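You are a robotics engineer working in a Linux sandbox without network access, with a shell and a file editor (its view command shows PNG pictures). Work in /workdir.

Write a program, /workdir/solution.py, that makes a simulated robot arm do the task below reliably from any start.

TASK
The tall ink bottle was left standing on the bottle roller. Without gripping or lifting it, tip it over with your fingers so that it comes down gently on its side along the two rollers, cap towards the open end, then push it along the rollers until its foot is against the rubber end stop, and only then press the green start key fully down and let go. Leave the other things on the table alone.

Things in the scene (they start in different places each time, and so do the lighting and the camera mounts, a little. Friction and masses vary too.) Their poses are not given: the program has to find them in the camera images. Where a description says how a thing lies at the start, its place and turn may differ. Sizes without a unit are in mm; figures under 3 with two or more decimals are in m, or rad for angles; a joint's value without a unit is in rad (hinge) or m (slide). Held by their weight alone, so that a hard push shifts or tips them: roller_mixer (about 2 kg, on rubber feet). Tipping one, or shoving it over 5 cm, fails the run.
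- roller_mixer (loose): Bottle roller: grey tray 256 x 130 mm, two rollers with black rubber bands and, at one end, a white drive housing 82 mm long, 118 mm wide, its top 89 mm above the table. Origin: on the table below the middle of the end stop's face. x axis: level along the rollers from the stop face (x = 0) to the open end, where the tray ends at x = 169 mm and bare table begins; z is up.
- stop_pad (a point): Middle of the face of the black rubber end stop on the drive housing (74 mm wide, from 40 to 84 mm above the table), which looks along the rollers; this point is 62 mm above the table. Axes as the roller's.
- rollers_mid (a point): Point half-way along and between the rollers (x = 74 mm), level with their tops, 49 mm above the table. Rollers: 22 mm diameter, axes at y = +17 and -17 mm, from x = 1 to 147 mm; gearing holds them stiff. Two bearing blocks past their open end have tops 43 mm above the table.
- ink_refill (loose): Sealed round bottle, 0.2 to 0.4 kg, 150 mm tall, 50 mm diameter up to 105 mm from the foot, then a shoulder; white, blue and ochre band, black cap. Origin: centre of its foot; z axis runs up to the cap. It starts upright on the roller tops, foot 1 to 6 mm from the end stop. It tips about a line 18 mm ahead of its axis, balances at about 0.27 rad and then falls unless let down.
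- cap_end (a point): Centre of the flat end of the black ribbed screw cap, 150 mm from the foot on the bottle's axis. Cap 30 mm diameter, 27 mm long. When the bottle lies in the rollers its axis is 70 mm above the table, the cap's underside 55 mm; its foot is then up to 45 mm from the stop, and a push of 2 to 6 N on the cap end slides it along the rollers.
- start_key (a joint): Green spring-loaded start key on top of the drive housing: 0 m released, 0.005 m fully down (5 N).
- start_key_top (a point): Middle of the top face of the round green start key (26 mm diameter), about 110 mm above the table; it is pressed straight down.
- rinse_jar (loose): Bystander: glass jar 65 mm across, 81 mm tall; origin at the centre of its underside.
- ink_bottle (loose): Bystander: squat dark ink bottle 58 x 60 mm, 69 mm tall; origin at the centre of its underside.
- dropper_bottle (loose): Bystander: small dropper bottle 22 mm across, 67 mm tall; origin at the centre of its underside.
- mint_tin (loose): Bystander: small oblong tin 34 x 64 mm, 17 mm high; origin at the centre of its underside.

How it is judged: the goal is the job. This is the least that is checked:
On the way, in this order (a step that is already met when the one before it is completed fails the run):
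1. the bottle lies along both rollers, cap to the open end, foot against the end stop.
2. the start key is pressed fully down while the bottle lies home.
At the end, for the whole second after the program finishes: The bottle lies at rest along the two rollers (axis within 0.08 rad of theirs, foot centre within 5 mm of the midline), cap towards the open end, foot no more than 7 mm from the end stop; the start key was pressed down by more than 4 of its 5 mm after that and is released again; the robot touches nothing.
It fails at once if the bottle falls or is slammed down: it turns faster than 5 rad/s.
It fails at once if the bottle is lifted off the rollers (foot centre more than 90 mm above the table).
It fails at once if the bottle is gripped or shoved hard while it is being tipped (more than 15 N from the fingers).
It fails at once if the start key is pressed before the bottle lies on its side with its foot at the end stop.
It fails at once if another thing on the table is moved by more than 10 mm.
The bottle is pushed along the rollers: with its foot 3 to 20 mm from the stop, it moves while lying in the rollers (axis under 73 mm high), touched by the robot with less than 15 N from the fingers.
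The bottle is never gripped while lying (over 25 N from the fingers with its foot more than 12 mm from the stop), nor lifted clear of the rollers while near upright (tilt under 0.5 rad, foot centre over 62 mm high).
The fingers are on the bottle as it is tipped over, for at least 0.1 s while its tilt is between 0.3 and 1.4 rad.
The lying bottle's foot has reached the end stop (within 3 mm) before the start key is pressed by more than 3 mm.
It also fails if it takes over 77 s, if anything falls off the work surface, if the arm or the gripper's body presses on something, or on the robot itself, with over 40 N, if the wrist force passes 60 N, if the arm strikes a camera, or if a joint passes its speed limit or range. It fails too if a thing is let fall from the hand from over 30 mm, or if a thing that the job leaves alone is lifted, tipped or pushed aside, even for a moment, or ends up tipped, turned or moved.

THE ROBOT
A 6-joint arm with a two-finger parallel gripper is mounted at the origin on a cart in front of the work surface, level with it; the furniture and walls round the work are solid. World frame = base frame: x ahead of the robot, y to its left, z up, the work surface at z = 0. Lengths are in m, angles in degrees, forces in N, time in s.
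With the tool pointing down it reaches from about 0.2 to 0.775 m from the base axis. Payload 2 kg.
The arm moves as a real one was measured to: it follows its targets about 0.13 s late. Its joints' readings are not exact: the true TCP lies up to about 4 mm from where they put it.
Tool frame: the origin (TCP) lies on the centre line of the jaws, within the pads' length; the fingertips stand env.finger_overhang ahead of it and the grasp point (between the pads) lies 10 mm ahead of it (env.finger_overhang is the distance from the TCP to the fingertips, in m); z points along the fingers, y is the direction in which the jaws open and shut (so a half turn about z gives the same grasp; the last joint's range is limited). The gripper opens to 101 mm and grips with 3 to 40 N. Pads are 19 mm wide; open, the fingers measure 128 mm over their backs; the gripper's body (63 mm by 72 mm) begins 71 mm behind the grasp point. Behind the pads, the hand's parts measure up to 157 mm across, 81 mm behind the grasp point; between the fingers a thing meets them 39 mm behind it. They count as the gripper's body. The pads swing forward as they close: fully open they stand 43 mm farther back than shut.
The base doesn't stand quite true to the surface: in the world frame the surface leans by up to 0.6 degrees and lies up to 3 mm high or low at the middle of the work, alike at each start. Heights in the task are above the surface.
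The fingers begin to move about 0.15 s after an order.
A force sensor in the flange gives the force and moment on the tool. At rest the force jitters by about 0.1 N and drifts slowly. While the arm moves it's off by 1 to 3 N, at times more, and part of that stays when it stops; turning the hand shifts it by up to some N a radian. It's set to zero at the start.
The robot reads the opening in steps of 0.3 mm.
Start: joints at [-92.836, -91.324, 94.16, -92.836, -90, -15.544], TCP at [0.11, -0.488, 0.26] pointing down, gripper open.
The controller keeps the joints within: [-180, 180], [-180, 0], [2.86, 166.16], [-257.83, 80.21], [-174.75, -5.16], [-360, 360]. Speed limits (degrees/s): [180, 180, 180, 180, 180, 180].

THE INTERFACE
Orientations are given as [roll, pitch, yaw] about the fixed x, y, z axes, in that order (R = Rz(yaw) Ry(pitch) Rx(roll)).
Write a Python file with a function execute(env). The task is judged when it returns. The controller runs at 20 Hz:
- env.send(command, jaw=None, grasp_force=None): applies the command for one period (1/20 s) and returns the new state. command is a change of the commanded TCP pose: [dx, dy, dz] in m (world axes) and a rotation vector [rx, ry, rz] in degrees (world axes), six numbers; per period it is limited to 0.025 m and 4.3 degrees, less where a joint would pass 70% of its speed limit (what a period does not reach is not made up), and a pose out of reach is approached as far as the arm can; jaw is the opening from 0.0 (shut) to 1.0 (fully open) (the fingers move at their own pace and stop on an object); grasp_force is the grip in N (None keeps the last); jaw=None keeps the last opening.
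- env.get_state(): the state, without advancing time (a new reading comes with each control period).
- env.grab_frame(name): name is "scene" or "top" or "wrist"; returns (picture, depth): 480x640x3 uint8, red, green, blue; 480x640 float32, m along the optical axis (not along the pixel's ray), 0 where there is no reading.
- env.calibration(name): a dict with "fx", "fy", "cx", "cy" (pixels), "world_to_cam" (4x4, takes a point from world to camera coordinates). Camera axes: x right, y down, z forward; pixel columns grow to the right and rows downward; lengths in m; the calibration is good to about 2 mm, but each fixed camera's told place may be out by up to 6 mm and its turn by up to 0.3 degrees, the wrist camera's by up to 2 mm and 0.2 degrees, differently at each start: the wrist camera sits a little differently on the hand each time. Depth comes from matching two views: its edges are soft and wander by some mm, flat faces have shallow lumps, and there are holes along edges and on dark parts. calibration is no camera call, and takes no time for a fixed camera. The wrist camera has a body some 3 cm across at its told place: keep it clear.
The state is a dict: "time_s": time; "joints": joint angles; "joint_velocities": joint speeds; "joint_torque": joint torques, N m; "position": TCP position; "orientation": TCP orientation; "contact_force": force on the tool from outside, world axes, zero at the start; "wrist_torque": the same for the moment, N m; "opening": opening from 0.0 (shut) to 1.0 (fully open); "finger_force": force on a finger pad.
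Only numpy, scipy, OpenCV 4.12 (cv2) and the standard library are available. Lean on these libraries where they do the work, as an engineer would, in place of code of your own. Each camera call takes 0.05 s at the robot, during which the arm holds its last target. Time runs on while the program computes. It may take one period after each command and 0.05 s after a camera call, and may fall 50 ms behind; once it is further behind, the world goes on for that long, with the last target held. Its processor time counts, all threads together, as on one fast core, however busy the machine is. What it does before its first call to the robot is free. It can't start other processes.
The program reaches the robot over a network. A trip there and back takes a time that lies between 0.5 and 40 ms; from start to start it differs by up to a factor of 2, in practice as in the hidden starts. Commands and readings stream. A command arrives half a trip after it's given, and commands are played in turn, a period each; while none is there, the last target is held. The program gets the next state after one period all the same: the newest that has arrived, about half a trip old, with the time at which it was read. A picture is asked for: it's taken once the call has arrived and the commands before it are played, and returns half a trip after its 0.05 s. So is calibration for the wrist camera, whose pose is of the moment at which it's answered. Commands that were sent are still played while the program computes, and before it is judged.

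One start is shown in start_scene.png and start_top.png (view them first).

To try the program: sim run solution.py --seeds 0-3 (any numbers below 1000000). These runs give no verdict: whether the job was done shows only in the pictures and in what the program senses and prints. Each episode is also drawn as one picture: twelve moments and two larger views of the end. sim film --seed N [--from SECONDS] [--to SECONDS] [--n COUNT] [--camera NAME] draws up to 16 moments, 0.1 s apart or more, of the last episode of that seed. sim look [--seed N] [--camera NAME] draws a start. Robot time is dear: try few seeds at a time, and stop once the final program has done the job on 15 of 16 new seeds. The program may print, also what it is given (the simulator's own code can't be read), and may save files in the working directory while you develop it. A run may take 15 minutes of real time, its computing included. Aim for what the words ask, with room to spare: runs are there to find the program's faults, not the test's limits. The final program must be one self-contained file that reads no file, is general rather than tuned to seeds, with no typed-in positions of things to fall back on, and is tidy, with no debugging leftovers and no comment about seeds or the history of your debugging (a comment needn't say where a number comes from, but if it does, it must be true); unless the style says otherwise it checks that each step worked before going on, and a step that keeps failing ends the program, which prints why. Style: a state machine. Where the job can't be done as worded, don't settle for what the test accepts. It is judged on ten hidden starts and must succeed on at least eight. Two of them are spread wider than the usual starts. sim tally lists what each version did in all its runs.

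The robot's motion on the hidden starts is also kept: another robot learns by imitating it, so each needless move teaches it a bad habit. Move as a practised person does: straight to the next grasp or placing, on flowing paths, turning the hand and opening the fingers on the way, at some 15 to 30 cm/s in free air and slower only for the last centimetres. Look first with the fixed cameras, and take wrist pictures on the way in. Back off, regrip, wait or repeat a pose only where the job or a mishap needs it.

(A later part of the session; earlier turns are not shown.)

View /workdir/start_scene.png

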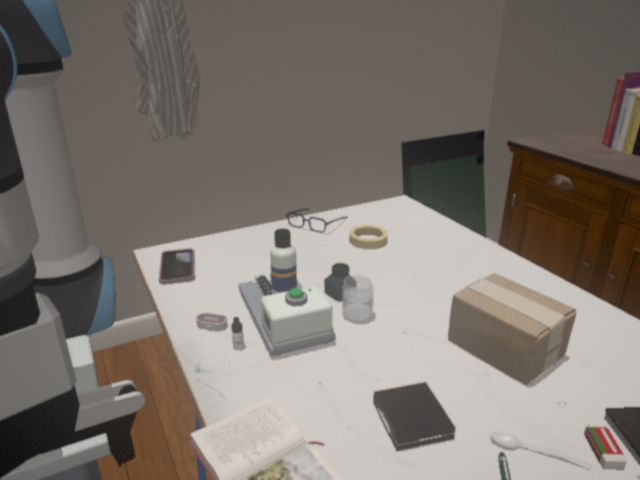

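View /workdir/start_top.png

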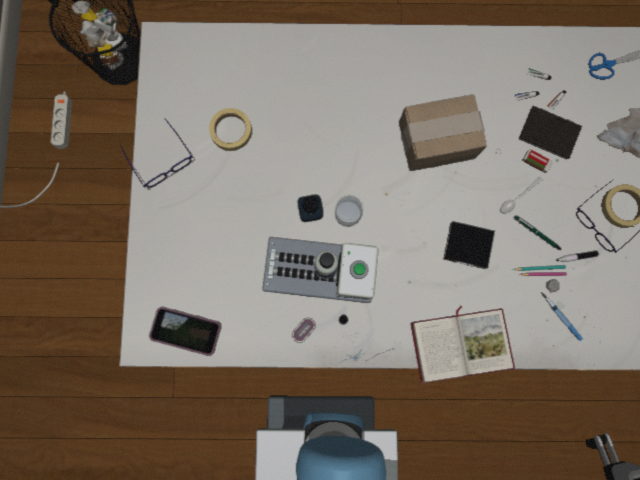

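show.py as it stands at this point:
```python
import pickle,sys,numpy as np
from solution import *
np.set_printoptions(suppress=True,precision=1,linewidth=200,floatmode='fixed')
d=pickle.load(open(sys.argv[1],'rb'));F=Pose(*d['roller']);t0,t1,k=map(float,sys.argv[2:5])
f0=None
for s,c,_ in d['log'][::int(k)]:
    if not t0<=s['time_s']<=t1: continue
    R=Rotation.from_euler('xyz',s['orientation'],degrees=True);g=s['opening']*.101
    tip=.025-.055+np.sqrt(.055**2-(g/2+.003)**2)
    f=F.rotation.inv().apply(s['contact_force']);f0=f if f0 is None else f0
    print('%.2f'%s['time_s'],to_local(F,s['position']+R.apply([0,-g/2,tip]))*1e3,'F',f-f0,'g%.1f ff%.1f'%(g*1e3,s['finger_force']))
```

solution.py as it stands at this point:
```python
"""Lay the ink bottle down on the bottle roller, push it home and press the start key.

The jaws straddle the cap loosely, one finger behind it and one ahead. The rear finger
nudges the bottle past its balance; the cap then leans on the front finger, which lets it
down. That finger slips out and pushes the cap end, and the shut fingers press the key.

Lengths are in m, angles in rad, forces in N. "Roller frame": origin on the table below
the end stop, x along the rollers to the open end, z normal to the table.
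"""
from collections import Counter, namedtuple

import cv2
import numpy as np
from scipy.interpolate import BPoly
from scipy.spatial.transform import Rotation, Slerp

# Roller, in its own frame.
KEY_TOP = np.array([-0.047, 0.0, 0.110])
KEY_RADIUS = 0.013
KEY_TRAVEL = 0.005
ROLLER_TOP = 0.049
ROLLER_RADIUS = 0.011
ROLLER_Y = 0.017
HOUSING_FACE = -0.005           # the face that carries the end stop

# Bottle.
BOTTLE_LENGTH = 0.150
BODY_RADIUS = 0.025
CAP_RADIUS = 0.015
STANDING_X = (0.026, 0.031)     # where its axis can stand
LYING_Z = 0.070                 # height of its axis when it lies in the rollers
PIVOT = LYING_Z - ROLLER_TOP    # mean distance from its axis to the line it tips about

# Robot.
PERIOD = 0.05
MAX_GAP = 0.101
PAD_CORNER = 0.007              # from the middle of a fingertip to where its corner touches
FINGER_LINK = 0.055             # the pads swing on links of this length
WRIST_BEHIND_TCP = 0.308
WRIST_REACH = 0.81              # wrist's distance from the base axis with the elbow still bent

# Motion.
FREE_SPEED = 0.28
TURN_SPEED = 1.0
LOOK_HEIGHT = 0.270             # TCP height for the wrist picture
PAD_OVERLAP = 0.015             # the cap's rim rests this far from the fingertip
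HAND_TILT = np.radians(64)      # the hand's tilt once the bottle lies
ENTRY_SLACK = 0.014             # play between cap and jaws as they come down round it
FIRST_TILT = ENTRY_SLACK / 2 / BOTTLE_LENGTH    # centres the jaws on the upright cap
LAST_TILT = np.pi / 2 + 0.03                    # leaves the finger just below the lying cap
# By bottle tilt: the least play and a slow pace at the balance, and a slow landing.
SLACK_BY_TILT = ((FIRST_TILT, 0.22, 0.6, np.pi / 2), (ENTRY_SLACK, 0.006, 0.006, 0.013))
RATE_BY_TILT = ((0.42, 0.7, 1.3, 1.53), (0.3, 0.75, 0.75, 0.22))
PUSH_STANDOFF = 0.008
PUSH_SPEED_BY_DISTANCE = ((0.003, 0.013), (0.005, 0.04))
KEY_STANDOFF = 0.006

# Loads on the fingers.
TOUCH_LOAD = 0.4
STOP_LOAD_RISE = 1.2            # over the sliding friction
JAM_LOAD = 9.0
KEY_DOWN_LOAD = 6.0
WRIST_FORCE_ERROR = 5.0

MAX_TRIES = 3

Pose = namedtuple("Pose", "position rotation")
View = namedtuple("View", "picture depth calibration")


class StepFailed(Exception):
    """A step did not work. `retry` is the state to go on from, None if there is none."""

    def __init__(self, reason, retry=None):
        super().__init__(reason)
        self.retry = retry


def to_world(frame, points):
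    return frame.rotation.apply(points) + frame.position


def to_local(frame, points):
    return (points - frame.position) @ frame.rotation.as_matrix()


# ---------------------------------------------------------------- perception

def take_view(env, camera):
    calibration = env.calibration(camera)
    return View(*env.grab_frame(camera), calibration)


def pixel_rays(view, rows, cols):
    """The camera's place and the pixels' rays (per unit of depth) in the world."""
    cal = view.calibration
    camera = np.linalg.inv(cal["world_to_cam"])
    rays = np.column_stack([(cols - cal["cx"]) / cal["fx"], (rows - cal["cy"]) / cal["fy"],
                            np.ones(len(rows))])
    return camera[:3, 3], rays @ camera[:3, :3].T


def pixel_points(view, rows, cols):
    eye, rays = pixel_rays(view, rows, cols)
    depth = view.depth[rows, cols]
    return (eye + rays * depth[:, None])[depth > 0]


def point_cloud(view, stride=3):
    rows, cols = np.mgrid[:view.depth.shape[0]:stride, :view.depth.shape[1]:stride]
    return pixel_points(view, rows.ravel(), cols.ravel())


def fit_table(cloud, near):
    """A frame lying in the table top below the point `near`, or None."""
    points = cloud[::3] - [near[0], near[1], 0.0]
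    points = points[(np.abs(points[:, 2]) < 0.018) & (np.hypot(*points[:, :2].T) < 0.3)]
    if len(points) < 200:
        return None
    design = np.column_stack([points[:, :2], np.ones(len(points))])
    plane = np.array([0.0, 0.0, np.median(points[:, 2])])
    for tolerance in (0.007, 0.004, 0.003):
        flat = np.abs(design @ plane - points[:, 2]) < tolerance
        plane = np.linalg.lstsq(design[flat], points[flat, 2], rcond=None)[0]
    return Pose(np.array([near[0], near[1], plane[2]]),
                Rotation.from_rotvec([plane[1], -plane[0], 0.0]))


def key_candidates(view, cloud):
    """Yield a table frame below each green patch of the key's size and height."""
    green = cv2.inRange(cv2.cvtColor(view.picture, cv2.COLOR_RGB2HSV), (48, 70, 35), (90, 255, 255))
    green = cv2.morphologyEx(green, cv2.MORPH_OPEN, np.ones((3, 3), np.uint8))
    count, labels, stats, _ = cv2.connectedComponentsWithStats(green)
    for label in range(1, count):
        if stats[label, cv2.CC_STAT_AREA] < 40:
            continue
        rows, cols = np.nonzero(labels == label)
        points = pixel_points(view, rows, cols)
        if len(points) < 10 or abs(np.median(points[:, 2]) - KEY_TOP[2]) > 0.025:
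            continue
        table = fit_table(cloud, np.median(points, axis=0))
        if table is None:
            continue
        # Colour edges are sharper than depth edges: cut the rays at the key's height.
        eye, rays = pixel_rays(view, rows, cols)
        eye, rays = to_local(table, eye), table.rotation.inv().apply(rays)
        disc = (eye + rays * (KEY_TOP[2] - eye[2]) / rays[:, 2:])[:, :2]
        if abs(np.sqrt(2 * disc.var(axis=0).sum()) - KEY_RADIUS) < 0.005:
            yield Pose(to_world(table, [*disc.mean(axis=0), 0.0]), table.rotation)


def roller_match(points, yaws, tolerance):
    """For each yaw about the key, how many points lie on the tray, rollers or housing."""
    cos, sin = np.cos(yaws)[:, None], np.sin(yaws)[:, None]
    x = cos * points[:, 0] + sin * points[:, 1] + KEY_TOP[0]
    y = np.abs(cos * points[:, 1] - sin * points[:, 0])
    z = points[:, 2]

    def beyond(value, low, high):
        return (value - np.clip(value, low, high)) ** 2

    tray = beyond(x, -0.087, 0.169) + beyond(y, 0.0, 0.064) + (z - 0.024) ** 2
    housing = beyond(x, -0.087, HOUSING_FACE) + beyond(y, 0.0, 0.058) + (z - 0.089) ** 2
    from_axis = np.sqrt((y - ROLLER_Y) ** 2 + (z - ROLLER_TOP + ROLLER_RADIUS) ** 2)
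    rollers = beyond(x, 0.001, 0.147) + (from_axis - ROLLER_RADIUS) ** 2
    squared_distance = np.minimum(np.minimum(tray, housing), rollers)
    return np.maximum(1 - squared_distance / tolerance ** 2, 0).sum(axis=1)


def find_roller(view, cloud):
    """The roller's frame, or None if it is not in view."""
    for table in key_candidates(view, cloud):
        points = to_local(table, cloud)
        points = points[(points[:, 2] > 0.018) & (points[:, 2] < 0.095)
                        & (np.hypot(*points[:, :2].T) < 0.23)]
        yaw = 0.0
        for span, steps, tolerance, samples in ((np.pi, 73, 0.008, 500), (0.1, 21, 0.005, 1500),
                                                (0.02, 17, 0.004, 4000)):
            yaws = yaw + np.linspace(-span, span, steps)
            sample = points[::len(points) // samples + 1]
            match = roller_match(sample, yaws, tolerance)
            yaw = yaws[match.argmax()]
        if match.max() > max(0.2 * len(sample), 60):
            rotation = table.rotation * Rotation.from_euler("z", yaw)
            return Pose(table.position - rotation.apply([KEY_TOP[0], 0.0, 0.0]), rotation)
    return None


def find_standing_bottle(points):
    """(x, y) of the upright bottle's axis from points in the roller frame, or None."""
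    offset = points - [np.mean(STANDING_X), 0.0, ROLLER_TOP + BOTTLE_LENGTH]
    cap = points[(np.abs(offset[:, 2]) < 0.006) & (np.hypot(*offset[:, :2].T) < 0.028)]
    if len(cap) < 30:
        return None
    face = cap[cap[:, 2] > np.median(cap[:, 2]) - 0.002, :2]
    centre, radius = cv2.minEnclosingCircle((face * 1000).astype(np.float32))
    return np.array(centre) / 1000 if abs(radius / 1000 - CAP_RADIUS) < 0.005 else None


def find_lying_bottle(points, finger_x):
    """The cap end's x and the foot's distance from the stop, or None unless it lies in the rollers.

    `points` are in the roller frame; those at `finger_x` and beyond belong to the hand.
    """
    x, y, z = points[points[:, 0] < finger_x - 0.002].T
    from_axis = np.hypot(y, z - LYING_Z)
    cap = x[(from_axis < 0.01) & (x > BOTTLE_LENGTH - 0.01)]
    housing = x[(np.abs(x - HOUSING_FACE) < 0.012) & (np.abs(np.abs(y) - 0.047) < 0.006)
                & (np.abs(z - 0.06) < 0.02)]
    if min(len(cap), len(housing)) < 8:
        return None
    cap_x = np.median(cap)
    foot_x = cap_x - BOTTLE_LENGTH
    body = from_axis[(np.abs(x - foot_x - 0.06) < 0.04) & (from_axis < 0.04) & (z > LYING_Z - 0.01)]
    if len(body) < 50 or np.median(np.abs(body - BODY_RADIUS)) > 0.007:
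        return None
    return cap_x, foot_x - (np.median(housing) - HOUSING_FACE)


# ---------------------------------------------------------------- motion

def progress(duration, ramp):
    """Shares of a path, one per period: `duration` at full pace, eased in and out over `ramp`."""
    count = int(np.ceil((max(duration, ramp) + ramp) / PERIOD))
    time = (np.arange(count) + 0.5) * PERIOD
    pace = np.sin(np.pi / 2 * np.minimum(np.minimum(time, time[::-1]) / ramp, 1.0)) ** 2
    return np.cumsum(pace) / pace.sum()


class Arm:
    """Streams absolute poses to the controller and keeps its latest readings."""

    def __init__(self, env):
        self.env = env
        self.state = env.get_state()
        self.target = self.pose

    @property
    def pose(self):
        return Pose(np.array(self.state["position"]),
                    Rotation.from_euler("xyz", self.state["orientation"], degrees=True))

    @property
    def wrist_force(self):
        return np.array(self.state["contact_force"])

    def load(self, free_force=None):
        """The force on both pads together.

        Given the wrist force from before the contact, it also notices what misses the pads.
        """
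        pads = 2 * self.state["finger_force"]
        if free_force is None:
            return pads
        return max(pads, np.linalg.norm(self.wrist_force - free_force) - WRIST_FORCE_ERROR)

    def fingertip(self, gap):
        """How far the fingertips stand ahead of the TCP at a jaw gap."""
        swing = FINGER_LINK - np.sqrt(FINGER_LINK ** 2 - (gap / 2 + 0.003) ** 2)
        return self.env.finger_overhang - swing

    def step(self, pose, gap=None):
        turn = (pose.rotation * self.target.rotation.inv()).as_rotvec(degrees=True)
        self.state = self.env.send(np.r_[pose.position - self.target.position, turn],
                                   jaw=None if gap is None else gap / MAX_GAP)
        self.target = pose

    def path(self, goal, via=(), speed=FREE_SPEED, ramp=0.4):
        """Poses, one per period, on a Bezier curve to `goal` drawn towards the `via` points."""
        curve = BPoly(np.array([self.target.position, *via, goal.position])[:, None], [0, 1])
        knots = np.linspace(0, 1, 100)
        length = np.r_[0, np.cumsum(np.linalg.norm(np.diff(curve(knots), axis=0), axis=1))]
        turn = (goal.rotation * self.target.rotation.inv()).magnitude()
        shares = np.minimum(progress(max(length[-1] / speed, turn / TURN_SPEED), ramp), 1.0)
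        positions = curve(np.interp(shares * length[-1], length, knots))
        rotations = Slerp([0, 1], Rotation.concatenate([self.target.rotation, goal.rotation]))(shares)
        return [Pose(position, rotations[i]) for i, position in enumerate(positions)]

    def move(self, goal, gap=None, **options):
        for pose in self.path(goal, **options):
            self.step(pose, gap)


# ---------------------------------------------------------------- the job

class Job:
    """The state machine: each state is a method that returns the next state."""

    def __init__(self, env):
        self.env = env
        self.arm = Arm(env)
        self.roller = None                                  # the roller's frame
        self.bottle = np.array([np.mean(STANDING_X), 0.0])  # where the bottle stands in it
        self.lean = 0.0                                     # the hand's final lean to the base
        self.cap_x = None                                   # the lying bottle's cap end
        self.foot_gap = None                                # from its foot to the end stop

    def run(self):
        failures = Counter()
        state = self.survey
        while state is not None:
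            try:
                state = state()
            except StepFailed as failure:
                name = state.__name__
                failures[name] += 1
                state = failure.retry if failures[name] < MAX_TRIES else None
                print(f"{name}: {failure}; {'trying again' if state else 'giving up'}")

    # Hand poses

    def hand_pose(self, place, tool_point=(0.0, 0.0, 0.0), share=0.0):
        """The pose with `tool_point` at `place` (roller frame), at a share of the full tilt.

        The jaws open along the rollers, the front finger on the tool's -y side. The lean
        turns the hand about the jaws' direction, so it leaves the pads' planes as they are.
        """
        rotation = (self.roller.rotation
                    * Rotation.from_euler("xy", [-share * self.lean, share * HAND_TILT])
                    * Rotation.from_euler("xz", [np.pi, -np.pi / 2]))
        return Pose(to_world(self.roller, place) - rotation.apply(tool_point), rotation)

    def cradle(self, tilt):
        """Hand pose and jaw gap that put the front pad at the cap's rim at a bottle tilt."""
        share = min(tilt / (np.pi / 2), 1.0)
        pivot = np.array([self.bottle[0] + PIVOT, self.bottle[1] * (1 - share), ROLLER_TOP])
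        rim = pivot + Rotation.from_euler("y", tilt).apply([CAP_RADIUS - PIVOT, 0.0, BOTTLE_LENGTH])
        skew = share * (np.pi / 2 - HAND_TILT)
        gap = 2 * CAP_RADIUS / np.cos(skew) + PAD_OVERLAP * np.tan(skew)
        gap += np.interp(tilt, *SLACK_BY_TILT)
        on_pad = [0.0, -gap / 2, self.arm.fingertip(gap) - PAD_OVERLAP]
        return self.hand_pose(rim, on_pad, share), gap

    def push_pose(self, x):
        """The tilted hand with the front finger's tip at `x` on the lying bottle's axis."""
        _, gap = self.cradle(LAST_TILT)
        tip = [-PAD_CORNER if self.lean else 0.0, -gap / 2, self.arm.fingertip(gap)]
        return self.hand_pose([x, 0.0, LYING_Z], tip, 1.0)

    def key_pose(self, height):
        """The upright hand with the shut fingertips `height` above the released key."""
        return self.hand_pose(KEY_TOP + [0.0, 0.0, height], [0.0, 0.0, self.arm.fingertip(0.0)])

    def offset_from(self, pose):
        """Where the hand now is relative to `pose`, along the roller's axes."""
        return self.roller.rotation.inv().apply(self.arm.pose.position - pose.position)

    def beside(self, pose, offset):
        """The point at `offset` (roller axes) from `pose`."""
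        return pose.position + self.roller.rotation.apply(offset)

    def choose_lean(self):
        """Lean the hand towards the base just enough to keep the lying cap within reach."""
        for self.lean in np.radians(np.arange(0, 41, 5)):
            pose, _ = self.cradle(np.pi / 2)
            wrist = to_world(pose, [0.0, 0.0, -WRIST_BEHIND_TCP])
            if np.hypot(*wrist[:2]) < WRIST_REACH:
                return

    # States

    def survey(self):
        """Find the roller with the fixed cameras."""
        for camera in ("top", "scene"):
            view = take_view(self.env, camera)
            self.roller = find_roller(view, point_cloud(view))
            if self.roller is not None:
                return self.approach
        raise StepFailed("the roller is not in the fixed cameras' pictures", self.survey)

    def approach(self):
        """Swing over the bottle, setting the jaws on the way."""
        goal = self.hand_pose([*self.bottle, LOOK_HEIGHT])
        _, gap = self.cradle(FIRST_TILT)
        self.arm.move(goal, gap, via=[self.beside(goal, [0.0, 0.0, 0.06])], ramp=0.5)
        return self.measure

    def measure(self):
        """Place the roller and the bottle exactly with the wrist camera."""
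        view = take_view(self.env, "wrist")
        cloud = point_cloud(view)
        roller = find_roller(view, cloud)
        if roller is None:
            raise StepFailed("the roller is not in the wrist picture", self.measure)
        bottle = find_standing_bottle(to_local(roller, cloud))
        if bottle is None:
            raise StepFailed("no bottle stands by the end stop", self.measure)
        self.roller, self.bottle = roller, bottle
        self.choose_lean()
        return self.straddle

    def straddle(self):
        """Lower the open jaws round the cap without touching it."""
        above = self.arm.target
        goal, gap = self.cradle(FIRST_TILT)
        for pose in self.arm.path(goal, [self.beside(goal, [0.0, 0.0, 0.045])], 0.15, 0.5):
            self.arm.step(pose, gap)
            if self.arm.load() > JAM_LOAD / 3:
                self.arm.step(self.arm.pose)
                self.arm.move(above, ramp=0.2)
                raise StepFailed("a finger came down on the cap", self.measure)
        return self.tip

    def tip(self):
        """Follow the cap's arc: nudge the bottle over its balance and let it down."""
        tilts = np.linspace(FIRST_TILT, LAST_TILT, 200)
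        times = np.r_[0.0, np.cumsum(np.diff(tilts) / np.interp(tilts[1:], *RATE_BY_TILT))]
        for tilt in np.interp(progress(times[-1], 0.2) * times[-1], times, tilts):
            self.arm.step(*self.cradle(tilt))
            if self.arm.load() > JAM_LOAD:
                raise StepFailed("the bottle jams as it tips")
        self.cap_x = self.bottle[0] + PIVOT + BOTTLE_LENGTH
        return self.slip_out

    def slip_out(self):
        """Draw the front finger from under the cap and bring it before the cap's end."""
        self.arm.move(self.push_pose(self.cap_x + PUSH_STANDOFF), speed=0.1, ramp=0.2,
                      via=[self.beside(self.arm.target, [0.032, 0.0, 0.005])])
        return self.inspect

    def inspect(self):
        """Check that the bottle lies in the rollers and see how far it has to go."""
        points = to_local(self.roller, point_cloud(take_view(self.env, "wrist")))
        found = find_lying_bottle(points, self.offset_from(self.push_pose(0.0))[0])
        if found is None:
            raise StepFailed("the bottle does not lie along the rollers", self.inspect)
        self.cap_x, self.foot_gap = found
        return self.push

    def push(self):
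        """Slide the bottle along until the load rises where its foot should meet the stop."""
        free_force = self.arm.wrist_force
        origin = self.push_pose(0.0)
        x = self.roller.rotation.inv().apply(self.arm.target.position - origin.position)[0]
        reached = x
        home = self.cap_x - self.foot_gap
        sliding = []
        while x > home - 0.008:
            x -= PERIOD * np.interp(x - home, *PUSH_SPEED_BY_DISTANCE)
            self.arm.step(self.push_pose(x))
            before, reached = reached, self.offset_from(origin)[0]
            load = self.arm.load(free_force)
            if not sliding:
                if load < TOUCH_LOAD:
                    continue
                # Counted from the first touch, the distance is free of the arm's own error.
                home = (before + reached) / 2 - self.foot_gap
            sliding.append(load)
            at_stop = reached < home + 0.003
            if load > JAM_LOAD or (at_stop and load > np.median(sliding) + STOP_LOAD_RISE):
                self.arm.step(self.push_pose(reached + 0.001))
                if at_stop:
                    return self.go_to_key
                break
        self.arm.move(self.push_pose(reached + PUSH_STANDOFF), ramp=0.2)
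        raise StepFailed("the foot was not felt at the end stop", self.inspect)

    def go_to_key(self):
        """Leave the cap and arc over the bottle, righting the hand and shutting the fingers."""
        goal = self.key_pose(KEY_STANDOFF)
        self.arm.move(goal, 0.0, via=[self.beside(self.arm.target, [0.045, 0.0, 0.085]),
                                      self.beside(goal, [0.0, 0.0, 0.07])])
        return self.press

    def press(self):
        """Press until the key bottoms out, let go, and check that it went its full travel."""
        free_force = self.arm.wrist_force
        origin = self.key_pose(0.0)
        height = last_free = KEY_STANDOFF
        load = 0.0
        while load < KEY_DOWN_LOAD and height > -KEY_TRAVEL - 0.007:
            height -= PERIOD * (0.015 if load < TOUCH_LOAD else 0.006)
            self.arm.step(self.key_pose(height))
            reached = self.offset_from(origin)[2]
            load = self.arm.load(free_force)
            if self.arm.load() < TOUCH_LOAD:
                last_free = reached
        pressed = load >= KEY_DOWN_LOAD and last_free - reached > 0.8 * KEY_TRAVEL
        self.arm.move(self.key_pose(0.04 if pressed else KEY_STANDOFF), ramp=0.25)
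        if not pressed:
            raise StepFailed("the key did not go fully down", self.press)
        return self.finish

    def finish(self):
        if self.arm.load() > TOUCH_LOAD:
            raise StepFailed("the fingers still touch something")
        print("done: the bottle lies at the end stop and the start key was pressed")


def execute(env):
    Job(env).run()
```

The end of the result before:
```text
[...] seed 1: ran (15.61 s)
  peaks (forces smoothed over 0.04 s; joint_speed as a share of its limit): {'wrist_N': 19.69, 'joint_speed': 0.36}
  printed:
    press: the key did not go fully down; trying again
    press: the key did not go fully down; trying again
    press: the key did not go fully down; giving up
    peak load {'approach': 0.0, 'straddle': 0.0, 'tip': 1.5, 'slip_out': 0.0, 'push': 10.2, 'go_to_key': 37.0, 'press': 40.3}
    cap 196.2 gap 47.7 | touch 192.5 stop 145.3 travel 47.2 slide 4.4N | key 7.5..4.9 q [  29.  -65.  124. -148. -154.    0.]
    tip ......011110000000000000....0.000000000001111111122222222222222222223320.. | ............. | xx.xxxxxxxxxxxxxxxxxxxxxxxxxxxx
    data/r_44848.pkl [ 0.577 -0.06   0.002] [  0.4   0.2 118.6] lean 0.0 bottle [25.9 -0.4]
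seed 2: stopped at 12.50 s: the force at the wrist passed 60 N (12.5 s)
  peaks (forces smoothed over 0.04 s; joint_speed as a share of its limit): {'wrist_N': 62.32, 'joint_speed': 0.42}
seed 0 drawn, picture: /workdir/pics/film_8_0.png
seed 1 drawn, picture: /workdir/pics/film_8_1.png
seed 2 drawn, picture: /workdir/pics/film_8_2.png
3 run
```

```bash
cd /workdir; python3 show.py data/r_44848.pkl 10.3 13.6 1; sim film --seed 1 --from 10.5 --to 13 --n 12
```

View /workdir/pics/film_8_1.png

```text
10.34 [149.0  -0.2  70.1] F [0.0 0.0 0.0] g53.8 ff2.2
10.39 [148.7  -0.2  70.1] F [ 0.2  0.4 -0.1] g53.8 ff2.2
10.44 [148.5  -0.2  70.1] F [0.0 0.0 0.7] g53.8 ff2.2
10.49 [148.2  -0.2  70.1] F [0.4 0.2 0.3] g53.8 ff2.2
10.54 [148.0  -0.2  70.1] F [0.4 0.3 0.0] g53.8 ff2.2
10.59 [147.7  -0.2  70.1] F [ 0.4  0.2 -0.1] g53.8 ff2.2
10.64 [147.5  -0.2  70.1] F [ 0.0  0.3 -0.0] g53.8 ff2.3
10.69 [147.2  -0.2  70.1] F [ 0.1  0.3 -0.1] g53.8 ff2.3
10.74 [147.0  -0.2  70.1] F [-0.1 -0.1  0.2] g53.8 ff2.3
10.79 [146.7  -0.2  70.1] F [0.0 0.1 0.5] g53.8 ff2.3
10.84 [146.5  -0.2  70.1] F [0.2 0.1 0.2] g53.8 ff2.3
10.89 [146.2  -0.2  70.1] F [ 0.4 -0.2  0.2] g53.8 ff2.3
10.94 [146.0  -0.2  70.1] F [0.4 0.0 0.3] g53.8 ff2.3
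10.99 [145.7  -0.2  70.1] F [ 0.1 -0.3 -0.1] g53.8 ff2.3
11.04 [145.5  -0.2  70.1] F [3.0 0.4 0.7] g53.8 ff3.7
11.09 [145.3  -0.3  70.1] F [5.9 0.8 1.7] g53.8 ff5.1
11.14 [145.5  -0.3  70.1] F [2.9 0.3 0.8] g53.8 ff3.7
11.19 [145.9  -0.2  70.1] F [-2.7  0.1 -0.7] g53.8 ff0.7
11.24 [146.3  -0.1  70.2] F [-4.3  1.0 -2.9] g53.8 ff0.0
11.29 [145.5   0.1  71.5] F [ 2.0  0.2 -4.8] g50.9 ff3.9
11.34 [144.3   0.1  74.2] F [ 7.1  0.1 -6.5] g44.8 ff5.1
11.39 [143.3   0.0  79.2] F [ 5.5  0.3 -6.9] g38.5 ff5.0
11.44 [142.4  -0.1  86.3] F [ 6.5  1.4 -6.5] g31.9 ff5.4
11.49 [141.1  -0.4  95.2] F [ 8.9  0.8 -5.7] g25.6 ff6.0
11.54 [138.2  -0.6 105.5] F [11.6  2.0 -2.9] g19.2 ff6.7
11.59 [132.9  -0.8 116.3] F [12.2  2.1 -1.2] g12.9 ff7.5
11.64 [127.0  -0.9 124.9] F [11.5  1.9  1.3] g11.1 ff18.5
11.69 [120.1  -0.9 131.8] F [11.8  1.8  1.0] g11.1 ff18.4
11.74 [112.0  -0.9 137.6] F [10.6  1.1  3.9] g11.1 ff18.0
11.79 [103.1  -0.9 142.4] F [11.8  0.4  4.6] g11.1 ff17.1
11.84 [ 93.7  -0.9 146.3] F [11.6  1.8  7.2] g11.1 ff15.9
11.89 [ 83.9  -1.0 149.5] F [13.5  0.7  8.5] g11.1 ff13.8
11.94 [ 73.3  -1.0 152.2] F [11.7  0.9  8.1] g9.8 ff14.4
11.99 [ 62.8  -1.1 154.3] F [10.9  0.7  7.8] g9.0 ff14.6
12.04 [ 52.1  -1.1 155.7] F [12.3 -0.0  8.9] g7.9 ff14.7
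12.09 [ 41.4  -1.2 156.4] F [12.1 -0.0  8.1] g7.1 ff14.9
12.14 [ 30.7  -1.2 156.7] F [13.3  0.5  8.9] g6.3 ff15.1
12.19 [ 20.1  -1.2 156.3] F [13.6  1.2 10.6] g5.8 ff15.3
12.24 [  9.5  -1.2 155.2] F [12.0  0.8 10.0] g5.0 ff15.5
12.29 [ -0.9  -1.2 153.3] F [11.0  0.5  9.8] g4.7 ff15.9
12.34 [-11.1  -1.1 150.4] F [9.6 0.6 8.5] g4.2 ff16.3
12.39 [-20.7  -1.0 146.4] F [7.7 0.5 7.7] g3.7 ff16.2
12.44 [-29.4  -0.9 141.2] F [5.2 0.6 6.5] g3.2 ff16.5
12.49 [-36.1  -0.6 135.1] F [4.3 1.3 5.5] g2.6 ff16.2
12.54 [-40.5  -0.3 129.0] F [3.5 1.3 4.2] g2.4 ff17.1
12.59 [-42.8  -0.1 123.7] F [ 4.7 -0.5  3.3] g2.4 ff18.0
12.64 [-43.7  -0.0 119.9] F [5.4 0.7 3.5] g2.4 ff18.5
12.69 [-44.0  -0.0 117.6] F [6.4 0.9 3.7] g2.4 ff19.4
12.74 [-44.2  -0.1 116.3] F [6.5 1.3 4.3] g2.1 ff19.6
12.79 [-44.2  -0.1 115.6] F [7.0 1.1 3.5] g2.1 ff19.9
12.84 [-44.1  -0.2 115.1] F [6.8 0.3 3.4] g2.1 ff20.1
12.89 [-44.1  -0.2 115.0] F [6.5 0.4 3.3] g2.1 ff20.1
12.94 [-44.1  -0.2 115.0] F [6.4 0.5 3.4] g2.1 ff20.1
12.99 [-44.1  -0.3 115.0] F [6.2 0.4 3.6] g2.1 ff20.0
13.04 [-44.1  -0.3 115.2] F [6.2 0.6 3.6] g2.1 ff20.0
13.09 [-44.1  -0.3 115.3] F [6.2 0.2 3.2] g2.1 ff19.9
13.14 [-44.1  -0.3 115.4] F [5.9 0.7 3.8] g2.1 ff19.8
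13.19 [-44.2  -0.3 115.5] F [5.9 1.0 3.2] g2.1 ff19.8
13.24 [-44.2  -0.3 115.6] F [5.6 1.0 3.6] g2.1 ff19.8
13.29 [-44.2  -0.3 115.5] F [6.4 0.8 3.9] g2.1 ff19.9
13.34 [-44.1  -0.3 115.3] F [6.5 0.4 3.8] g2.1 ff20.0
13.39 [-44.1  -0.3 115.1] F [6.5 0.6 3.6] g2.1 ff20.1
13.44 [-44.1  -0.3 115.0] F [6.3 0.9 3.7] g2.1 ff20.1
13.49 [-44.1  -0.3 115.0] F [6.4 0.5 3.7] g2.1 ff20.1
13.54 [-44.1  -0.3 115.0] F [6.3 0.5 3.8] g2.1 ff20.1
13.59 [-44.1  -0.3 115.2] F [5.7 0.6 3.9] g2.1 ff20.0
picture: /workdir/pics/part_0_1.png
```

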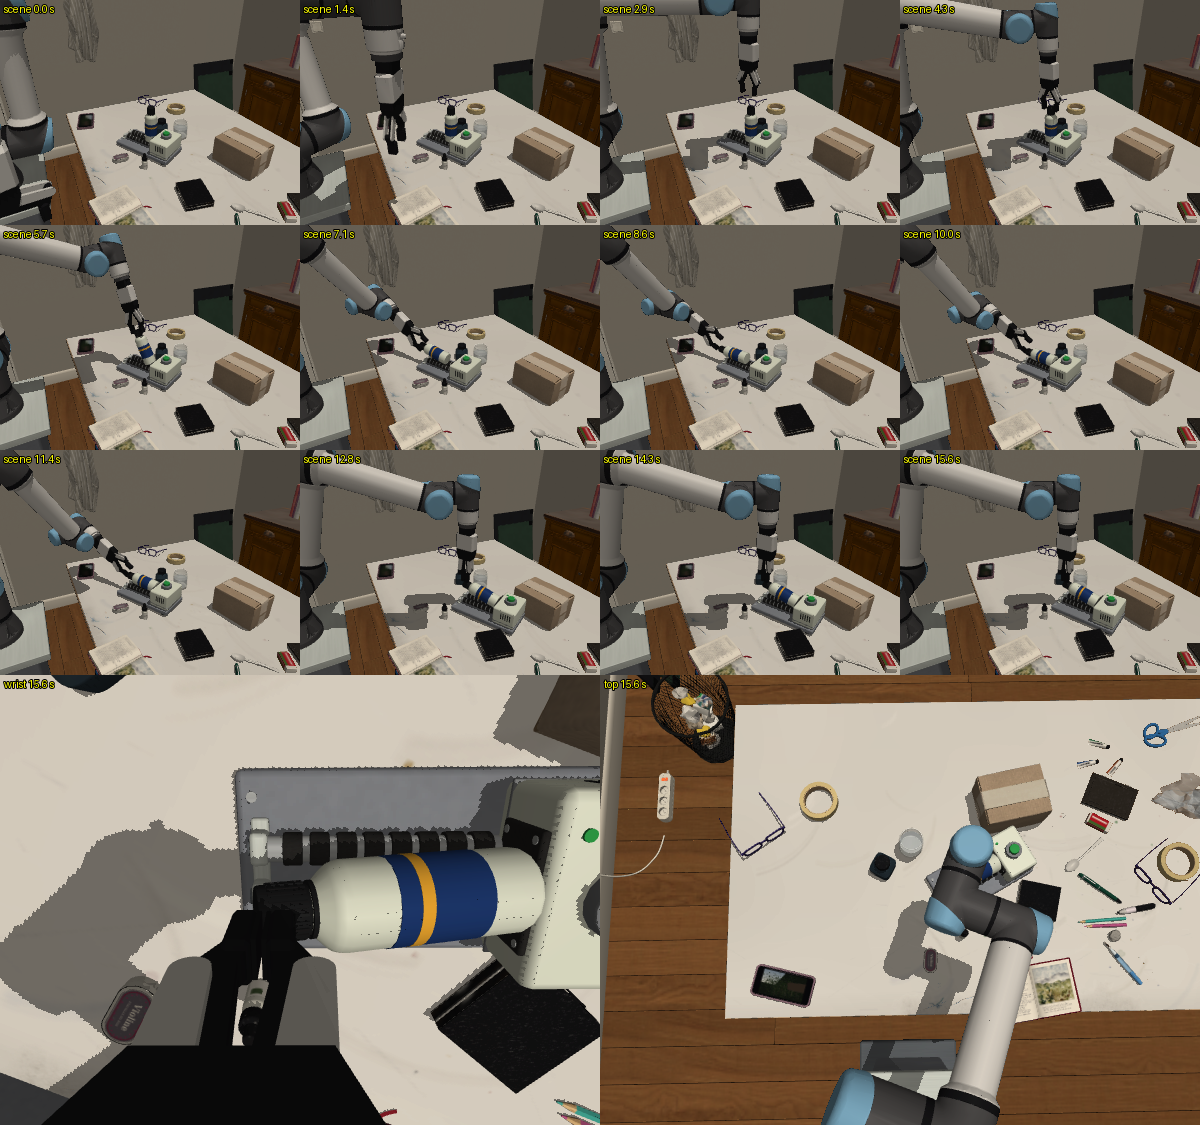

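```bash
cd /workdir; python3 - <<'E'
s=open('solution.py').read()
a=s.index("        self.arm.move(goal, 0.0, via=[self.beside(self.arm.target, [0.045");b=s.index("        return self.press\n")
s=s[:a]+'''        via = [self.beside(self.arm.target, [0.05, 0.0, 0.035]),
               self.beside(self.arm.target, [-0.04, 0.0, 0.11]),
               self.beside(goal, [0.0, 0.0, 0.055])]
        for pose in self.arm.path(goal, via):
            # The fingers swing forward as they shut, so they wait until they are above the cap.
            above_cap = to_local(self.roller, pose.position)[2] > SHUT_HEIGHT
            self.arm.step(pose, 0.0 if above_cap else None)
            if above_cap and self.arm.load() > BUMP_LOAD:
                raise StepFailed("the fingers caught on something on the way to the key")
'''+s[b:]
s=s.replace("KEY_STANDOFF = 0.006\n","SHUT_HEIGHT = 0.125             # TCP height from which the fingers can shut clear of the bottle\nKEY_STANDOFF = 0.006\n")
s=s.replace("JAM_LOAD / 3","BUMP_LOAD").replace("JAM_LOAD = 9.0\n","BUMP_LOAD = 3.0\nJAM_LOAD = 9.0\n")
open('solution.py','w').write(s)
E
python3 - <<'E'
from solution import *
np.set_printoptions(suppress=True,precision=0)
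class Env:
    finger_overhang=.025
    def get_state(s): return dict(position=np.zeros(3),orientation=[180,0,0],finger_force=0)
for lean in (0,.6):
    j=Job(Env());j.roller=Pose(np.zeros(3),Rotation.identity());j.lean=lean;j.arm.target=j.push_pose(.151);g=[j.cradle(LAST_TILT)[1]]*2
    def step(p,gap=None):
        if gap is not None:g[1]=gap
        g[0]=max(g[1],g[0]-.0064)
        print(round(g[0]*1e3),*[to_world(p,[-.007,y,j.arm.fingertip(g[0])])[::2]*1e3 for y in(-g[0]/2-.013,-g[0]/2,g[0]/2)])
    j.arm.step=step;j.go_to_key()
E
```

```text
54 [157.  58.] [151.  70.] [128. 118.]
54 [158.  59.] [152.  71.] [128. 119.]
54 [160.  61.] [155.  72.] [130. 120.]
54 [165.  64.] [159.  76.] [133. 123.]
54 [170.  70.] [164.  82.] [137. 128.]
54 [174.  80.] [167.  91.] [138. 137.]
47 [169.  93.] [162. 103.] [135. 142.]
41 [161. 104.] [153. 115.] [129. 147.]
34 [151. 115.] [143. 125.] [121. 151.]
28 [140. 123.] [131. 133.] [112. 154.]
22 [128. 131.] [119. 140.] [103. 155.]
15 [116. 137.] [106. 146.] [ 94. 156.]
9 [103. 143.] [ 93. 151.] [ 86. 157.]
2 [ 90. 148.] [ 79. 156.] [ 77. 157.]
0 [ 78. 151.] [ 67. 158.] [ 67. 158.]
0 [ 67. 153.] [ 56. 159.] [ 56. 159.]
0 [ 57. 154.] [ 45. 160.] [ 45. 160.]
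0 [ 46. 155.] [ 34. 160.] [ 34. 160.]
0 [ 35. 155.] [ 23. 160.] [ 23. 160.]
0 [ 24. 154.] [ 12. 158.] [ 12. 158.]
0 [ 13. 153.] [  1. 156.] [  1. 156.]
0 [  3. 150.] [-10. 154.] [-10. 154.]
0 [ -7. 147.] [-20. 150.] [-20. 150.]
0 [-17. 143.] [-30. 144.] [-30. 144.]
0 [-25. 137.] [-38. 138.] [-38. 138.]
0 [-31. 130.] [-44. 131.] [-44. 131.]
0 [-33. 124.] [-46. 125.] [-46. 125.]
0 [-34. 120.] [-47. 120.] [-47. 120.]
0 [-34. 117.] [-47. 117.] [-47. 117.]
0 [-34. 116.] [-47. 116.] [-47. 116.]
0 [-34. 116.] [-47. 116.] [-47. 116.]
54 [157.  58.] [151.  70.] [128. 118.]
54 [158.  59.] [152.  71.] [128. 119.]
54 [160.  60.] [154.  72.] [130. 120.]
54 [164.  63.] [158.  75.] [133. 122.]
54 [169.  69.] [162.  80.] [136. 127.]
54 [173.  77.] [166.  88.] [138. 134.]
47 [170.  89.] [163.  99.] [137. 139.]
41 [164. 100.] [156. 110.] [133. 144.]
34 [156. 110.] [148. 120.] [126. 147.]
28 [146. 119.] [138. 128.] [119. 150.]
22 [136. 126.] [127. 136.] [112. 151.]
15 [125. 133.] [115. 142.] [104. 153.]
9 [113. 139.] [104. 147.] [ 97. 153.]
2 [102. 144.] [ 92. 152.] [ 90. 154.]
0 [ 91. 147.] [ 81. 155.] [ 81. 155.]
0 [ 82. 150.] [ 71. 157.] [ 71. 157.]
0 [ 73. 152.] [ 62. 158.] [ 62. 158.]
0 [ 63. 153.] [ 52. 159.] [ 52. 159.]
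0 [ 54. 154.] [ 42. 160.] [ 42. 160.]
0 [ 44. 154.] [ 32. 160.] [ 32. 160.]
0 [ 34. 154.] [ 22. 159.] [ 22. 159.]
0 [ 25. 154.] [ 13. 158.] [ 13. 158.]
0 [ 15. 153.] [  3. 156.] [  3. 156.]
0 [  6. 151.] [ -7. 154.] [ -7. 154.]
0 [ -3. 148.] [-16. 151.] [-16. 151.]
0 [-12. 145.] [-25. 147.] [-25. 147.]
0 [-20. 140.] [-33. 142.] [-33. 142.]
0 [-27. 135.] [-40. 136.] [-40. 136.]
0 [-32. 129.] [-44. 129.] [-44. 129.]
0 [-34. 123.] [-47. 124.] [-47. 124.]
0 [-34. 119.] [-47. 119.] [-47. 119.]
0 [-34. 117.] [-47. 117.] [-47. 117.]
0 [-34. 116.] [-47. 116.] [-47. 116.]
0 [-34. 116.] [-47. 116.] [-47. 116.]
```

```bash
cd /workdir; sed -i 's/^WRIST_FORCE_ERROR = 5.0/WRIST_FORCE_ERROR = 8.0         # allowance for the wrist sensor on a moving arm/' solution.py; cat solution.py devtail.py > dev.py; sim run dev.py --seeds 0-2
cat > ends.py <<'E'
import sys,cv2,glob,numpy as np,os
r=[]
for s in sys.argv[1:]:
    f=max(glob.glob('pics/film_*_%s.png'%s),key=os.path.getmtime);i=cv2.resize(cv2.imread(f)[675:],None,fx=.8,fy=.8,interpolation=cv2.INTER_AREA);cv2.putText(i,s,(10,50),0,1,(0,0,255),2);r.append(i)
if len(r)%2:r.append(r[0]*0)
cv2.imwrite('m.png',np.vstack([np.hstack(r[i:i+2]) for i in range(0,len(r),2)]))
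E
python3 ends.py 0 1 2
```

View /workdir/m.png

```text
seed 0: ran (16.9 s)
  peaks (forces smoothed over 0.04 s; joint_speed as a share of its limit): {'wrist_N': 12.28, 'joint_speed': 0.31}
  printed:
    done: the bottle lies at the end stop and the start key was pressed
    peak load {'approach': 0.0, 'straddle': 0.0, 'tip': 1.6, 'slip_out': 0.0, 'push': 5.5, 'go_to_key': 5.4, 'press': 12.0}
    cap 198.0 gap 48.2 | touch 196.4 stop 146.9 travel 49.5 slide 2.7N | key -3.6..-8.6 q [  27.  -37.   63.  -94. -154.   33.]
    tip ........000000000000000000....01000000011111111222222222223333333333333321 | ............. | xxx.............................
    data/r_49715.pkl [0.699 0.013 0.004] [ 0.2  0.1 84.1] lean 20.0 bottle [27.2  0.2]
seed 1: ran (15.76 s)
  peaks (forces smoothed over 0.04 s; joint_speed as a share of its limit): {'wrist_N': 11.43, 'joint_speed': 0.36}
  printed:
    done: the bottle lies at the end stop and the start key was pressed
    peak load {'approach': 0.0, 'straddle': 0.0, 'tip': 1.5, 'slip_out': 0.0, 'push': 10.2, 'go_to_key': 7.3, 'press': 11.5}
    cap 196.2 gap 47.7 | touch 192.5 stop 145.3 travel 47.2 slide 4.4N | key -0.9..-6.1 q [  29.  -65.  124. -148. -154.    0.]
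    tip ......011110000000000000....0.000000000001111111122222222222222222223320.. | ............. | xx.............................
    data/r_44848.pkl [ 0.577 -0.06   0.002] [  0.4   0.2 118.6] lean 0.0 bottle [25.9 -0.4]
seed 2: ran (15.82 s)
  peaks (forces smoothed over 0.04 s; joint_speed as a share of its limit): {'wrist_N': 16.76, 'joint_speed': 0.38}
  printed:
    done: the bottle lies at the end stop and the start key was pressed
    peak load {'approach': 0.0, 'straddle': 0.0, 'tip': 1.3, 'slip_out': 0.0, 'push': 6.7, 'go_to_key': 6.5, 'press': 16.4}
    cap 197.8 gap 48.8 | touch 196.6 stop 147.7 travel 48.9 slide 2.1N | key -1.3..-6.1 q [  25.  -48.   79.  -76. -142.   51.]
    tip .......000000000000000000....0.0000000001111111112222222222222222222222... | ............. | xx.............................
    data/r_57347.pkl [ 0.542 -0.052  0.002] [ 0.2  0.4 86.7] lean 0.0 bottle [27.4  0.3]
seed 0 drawn, picture: /workdir/pics/film_11_0.png
seed 1 drawn, picture: /workdir/pics/film_11_1.png
seed 2 drawn, picture: /workdir/pics/film_11_2.png
3 run
```

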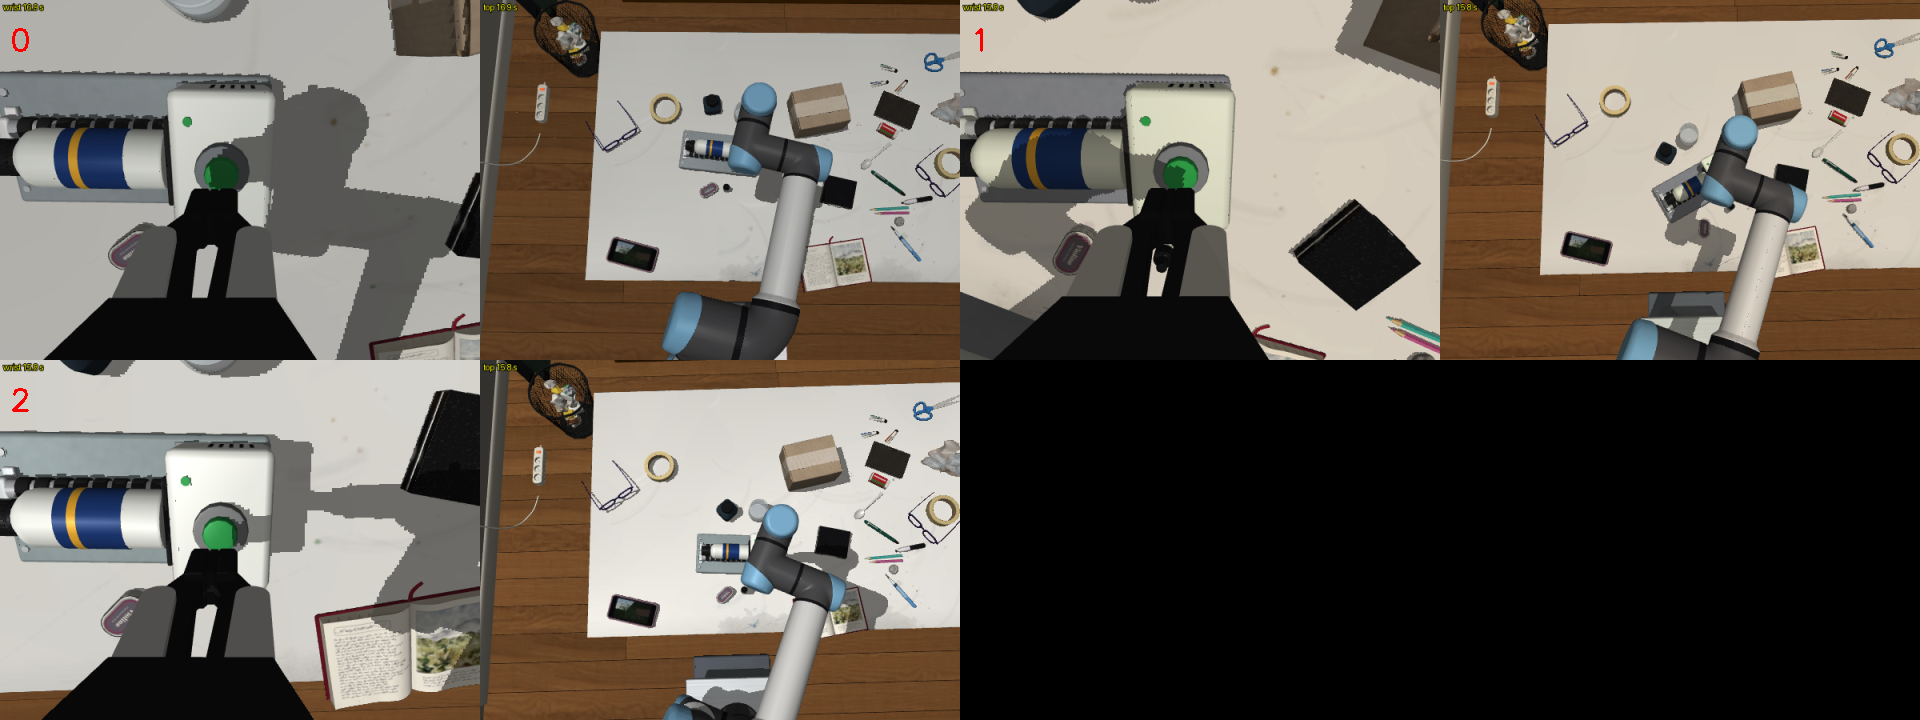

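```bash
cd /workdir; python3 - <<'E'
s=open('solution.py').read()
s=s.replace("LAST_TILT = np.pi / 2 + 0.03 ","LAST_TILT = np.pi / 2 + 0.04 ")
s=s.replace("height > -KEY_TRAVEL - 0.007","height > -KEY_TRAVEL - 0.01")
s=s.replace("        self.arm.move(self.key_pose(0.04 if","        self.arm.step(self.key_pose(reached))\n        self.arm.move(self.key_pose(0.04 if")
s=s.replace("    def finish(self):\n","    def finish(self):\n        \"\"\"Check that the key has been let go.\"\"\"\n")
open('solution.py','w').write(s)
E
cp $(sim film --seed 0 --from 4 --to 11.5 --n 16 --camera wrist | awk '{print $2}') m2.png
cat solution.py devtail.py > dev.py; sim run dev.py --seeds 3-7
```

View /workdir/m2.png

```text
seed 3: ran (15.74 s)
  peaks (forces smoothed over 0.04 s; joint_speed as a share of its limit): {'wrist_N': 13.83, 'joint_speed': 0.4}
  printed:
    done: the bottle lies at the end stop and the start key was pressed
    peak load {'approach': 0.0, 'straddle': 0.0, 'tip': 1.6, 'slip_out': 0.0, 'push': 7.9, 'go_to_key': 6.6, 'press': 13.2}
    cap 195.7 gap 46.5 | touch 193.5 stop 147.0 travel 46.5 slide 3.8N | key -0.7..-5.7 q [  31.  -62.  107. -104. -150.   34.]
    tip .......000000000000000000....1.00000001111111122222222333333333333333330... | ............. | xx.............................
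    data/r_46805.pkl [ 0.528 -0.041  0.002] [  0.4   0.2 104.9] lean 0.0 bottle [24.6 -1.4]
seed 4: ran (15.74 s)
  peaks (forces smoothed over 0.04 s; joint_speed as a share of its limit): {'wrist_N': 13.1, 'joint_speed': 0.33}
  printed:
    done: the bottle lies at the end stop and the start key was pressed
    peak load {'approach': 0.0, 'straddle': 0.0, 'tip': 0.9, 'slip_out': 0.0, 'push': 6.8, 'go_to_key': 5.6, 'press': 12.5}
    cap 197.2 gap 50.7 | touch 196.6 stop 147.5 travel 49.1 slide 2.7N | key 3.0..-1.9 q [  30.  -36.   57.  -66. -142.   53.]
    tip .......00000000000000000......0000000000011111111111111111111111111110..... | ............. | xxx............................
    data/r_48521.pkl [ 0.604  0.041 -0.003] [ 0.2  0.3 86.1] lean 5.0 bottle [27.6 -1.2]
seed 5: ran (15.82 s)
  peaks (forces smoothed over 0.04 s; joint_speed as a share of its limit): {'wrist_N': 14.48, 'joint_speed': 0.37}
  printed:
    done: the bottle lies at the end stop and the start key was pressed
    peak load {'approach': 0.0, 'straddle': 0.0, 'tip': 1.7, 'slip_out': 0.0, 'push': 8.0, 'go_to_key': 7.6, 'press': 14.1}
    cap 194.4 gap 46.7 | touch 194.7 stop 148.2 travel 46.6 slide 2.9N | key 1.6..-3.5 q [  36.  -45.   73.  -70. -140.   55.]
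    tip .........000000000000000000......000000111111122222222333333333333222220... | ............. | xx.............................
    data/r_47356.pkl [ 0.529  0.067 -0.001] [ 0.2  0.3 93.7] lean 0.0 bottle [19.7  0.3]
seed 6: ran (16.03 s)
  peaks (forces smoothed over 0.04 s; joint_speed as a share of its limit): {'wrist_N': 13.3, 'joint_speed': 0.42}
  printed:
    done: the bottle lies at the end stop and the start key was pressed
    peak load {'approach': 0.0, 'straddle': 0.0, 'tip': 1.8, 'slip_out': 0.0, 'push': 8.4, 'go_to_key': 8.1, 'press': 13.3}
    cap 199.9 gap 48.9 | touch 196.2 stop 147.4 travel 48.8 slide 3.1N | key -2.9..-8.1 q [  35.  -58.   96.  -83. -143.   50.]
    tip ........00000000000000000.....0000000001111111222222233333333333333333331.. | ............. | xx.............................
    data/r_16193.pkl [ 0.477 -0.004  0.004] [ 0.3  0.2 97.1] lean 0.0 bottle [28.8 -0.3]
seed 7: ran (16.6 s)
  peaks (forces smoothed over 0.04 s; joint_speed as a share of its limit): {'wrist_N': 12.21, 'joint_speed': 0.35}
  printed:
    done: the bottle lies at the end stop and the start key was pressed
    peak load {'approach': 0.0, 'straddle': 0.0, 'tip': 1.2, 'slip_out': 0.0, 'push': 6.0, 'go_to_key': 4.8, 'press': 11.6}
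    cap 196.1 gap 46.1 | touch 193.7 stop 146.7 travel 47.1 slide 1.8N | key -2.3..-7.6 q [  35.  -38.   58.  -62. -139.   56.]
    tip .......000000000000000000......00000000000011111111111121222222222222222... | ............. | xx.............................
    data/r_22424.pkl [0.571 0.086 0.003] [ 0.3  0.3 91.9] lean 0.0 bottle [24.8  0.2]
seed 3 drawn, picture: /workdir/pics/film_16_3.png
seed 4 drawn, picture: /workdir/pics/film_16_4.png
seed 5 drawn, picture: /workdir/pics/film_16_5.png
seed 6 drawn, picture: /workdir/pics/film_16_6.png
seed 7 drawn, picture: /workdir/pics/film_16_7.png
5 run
```

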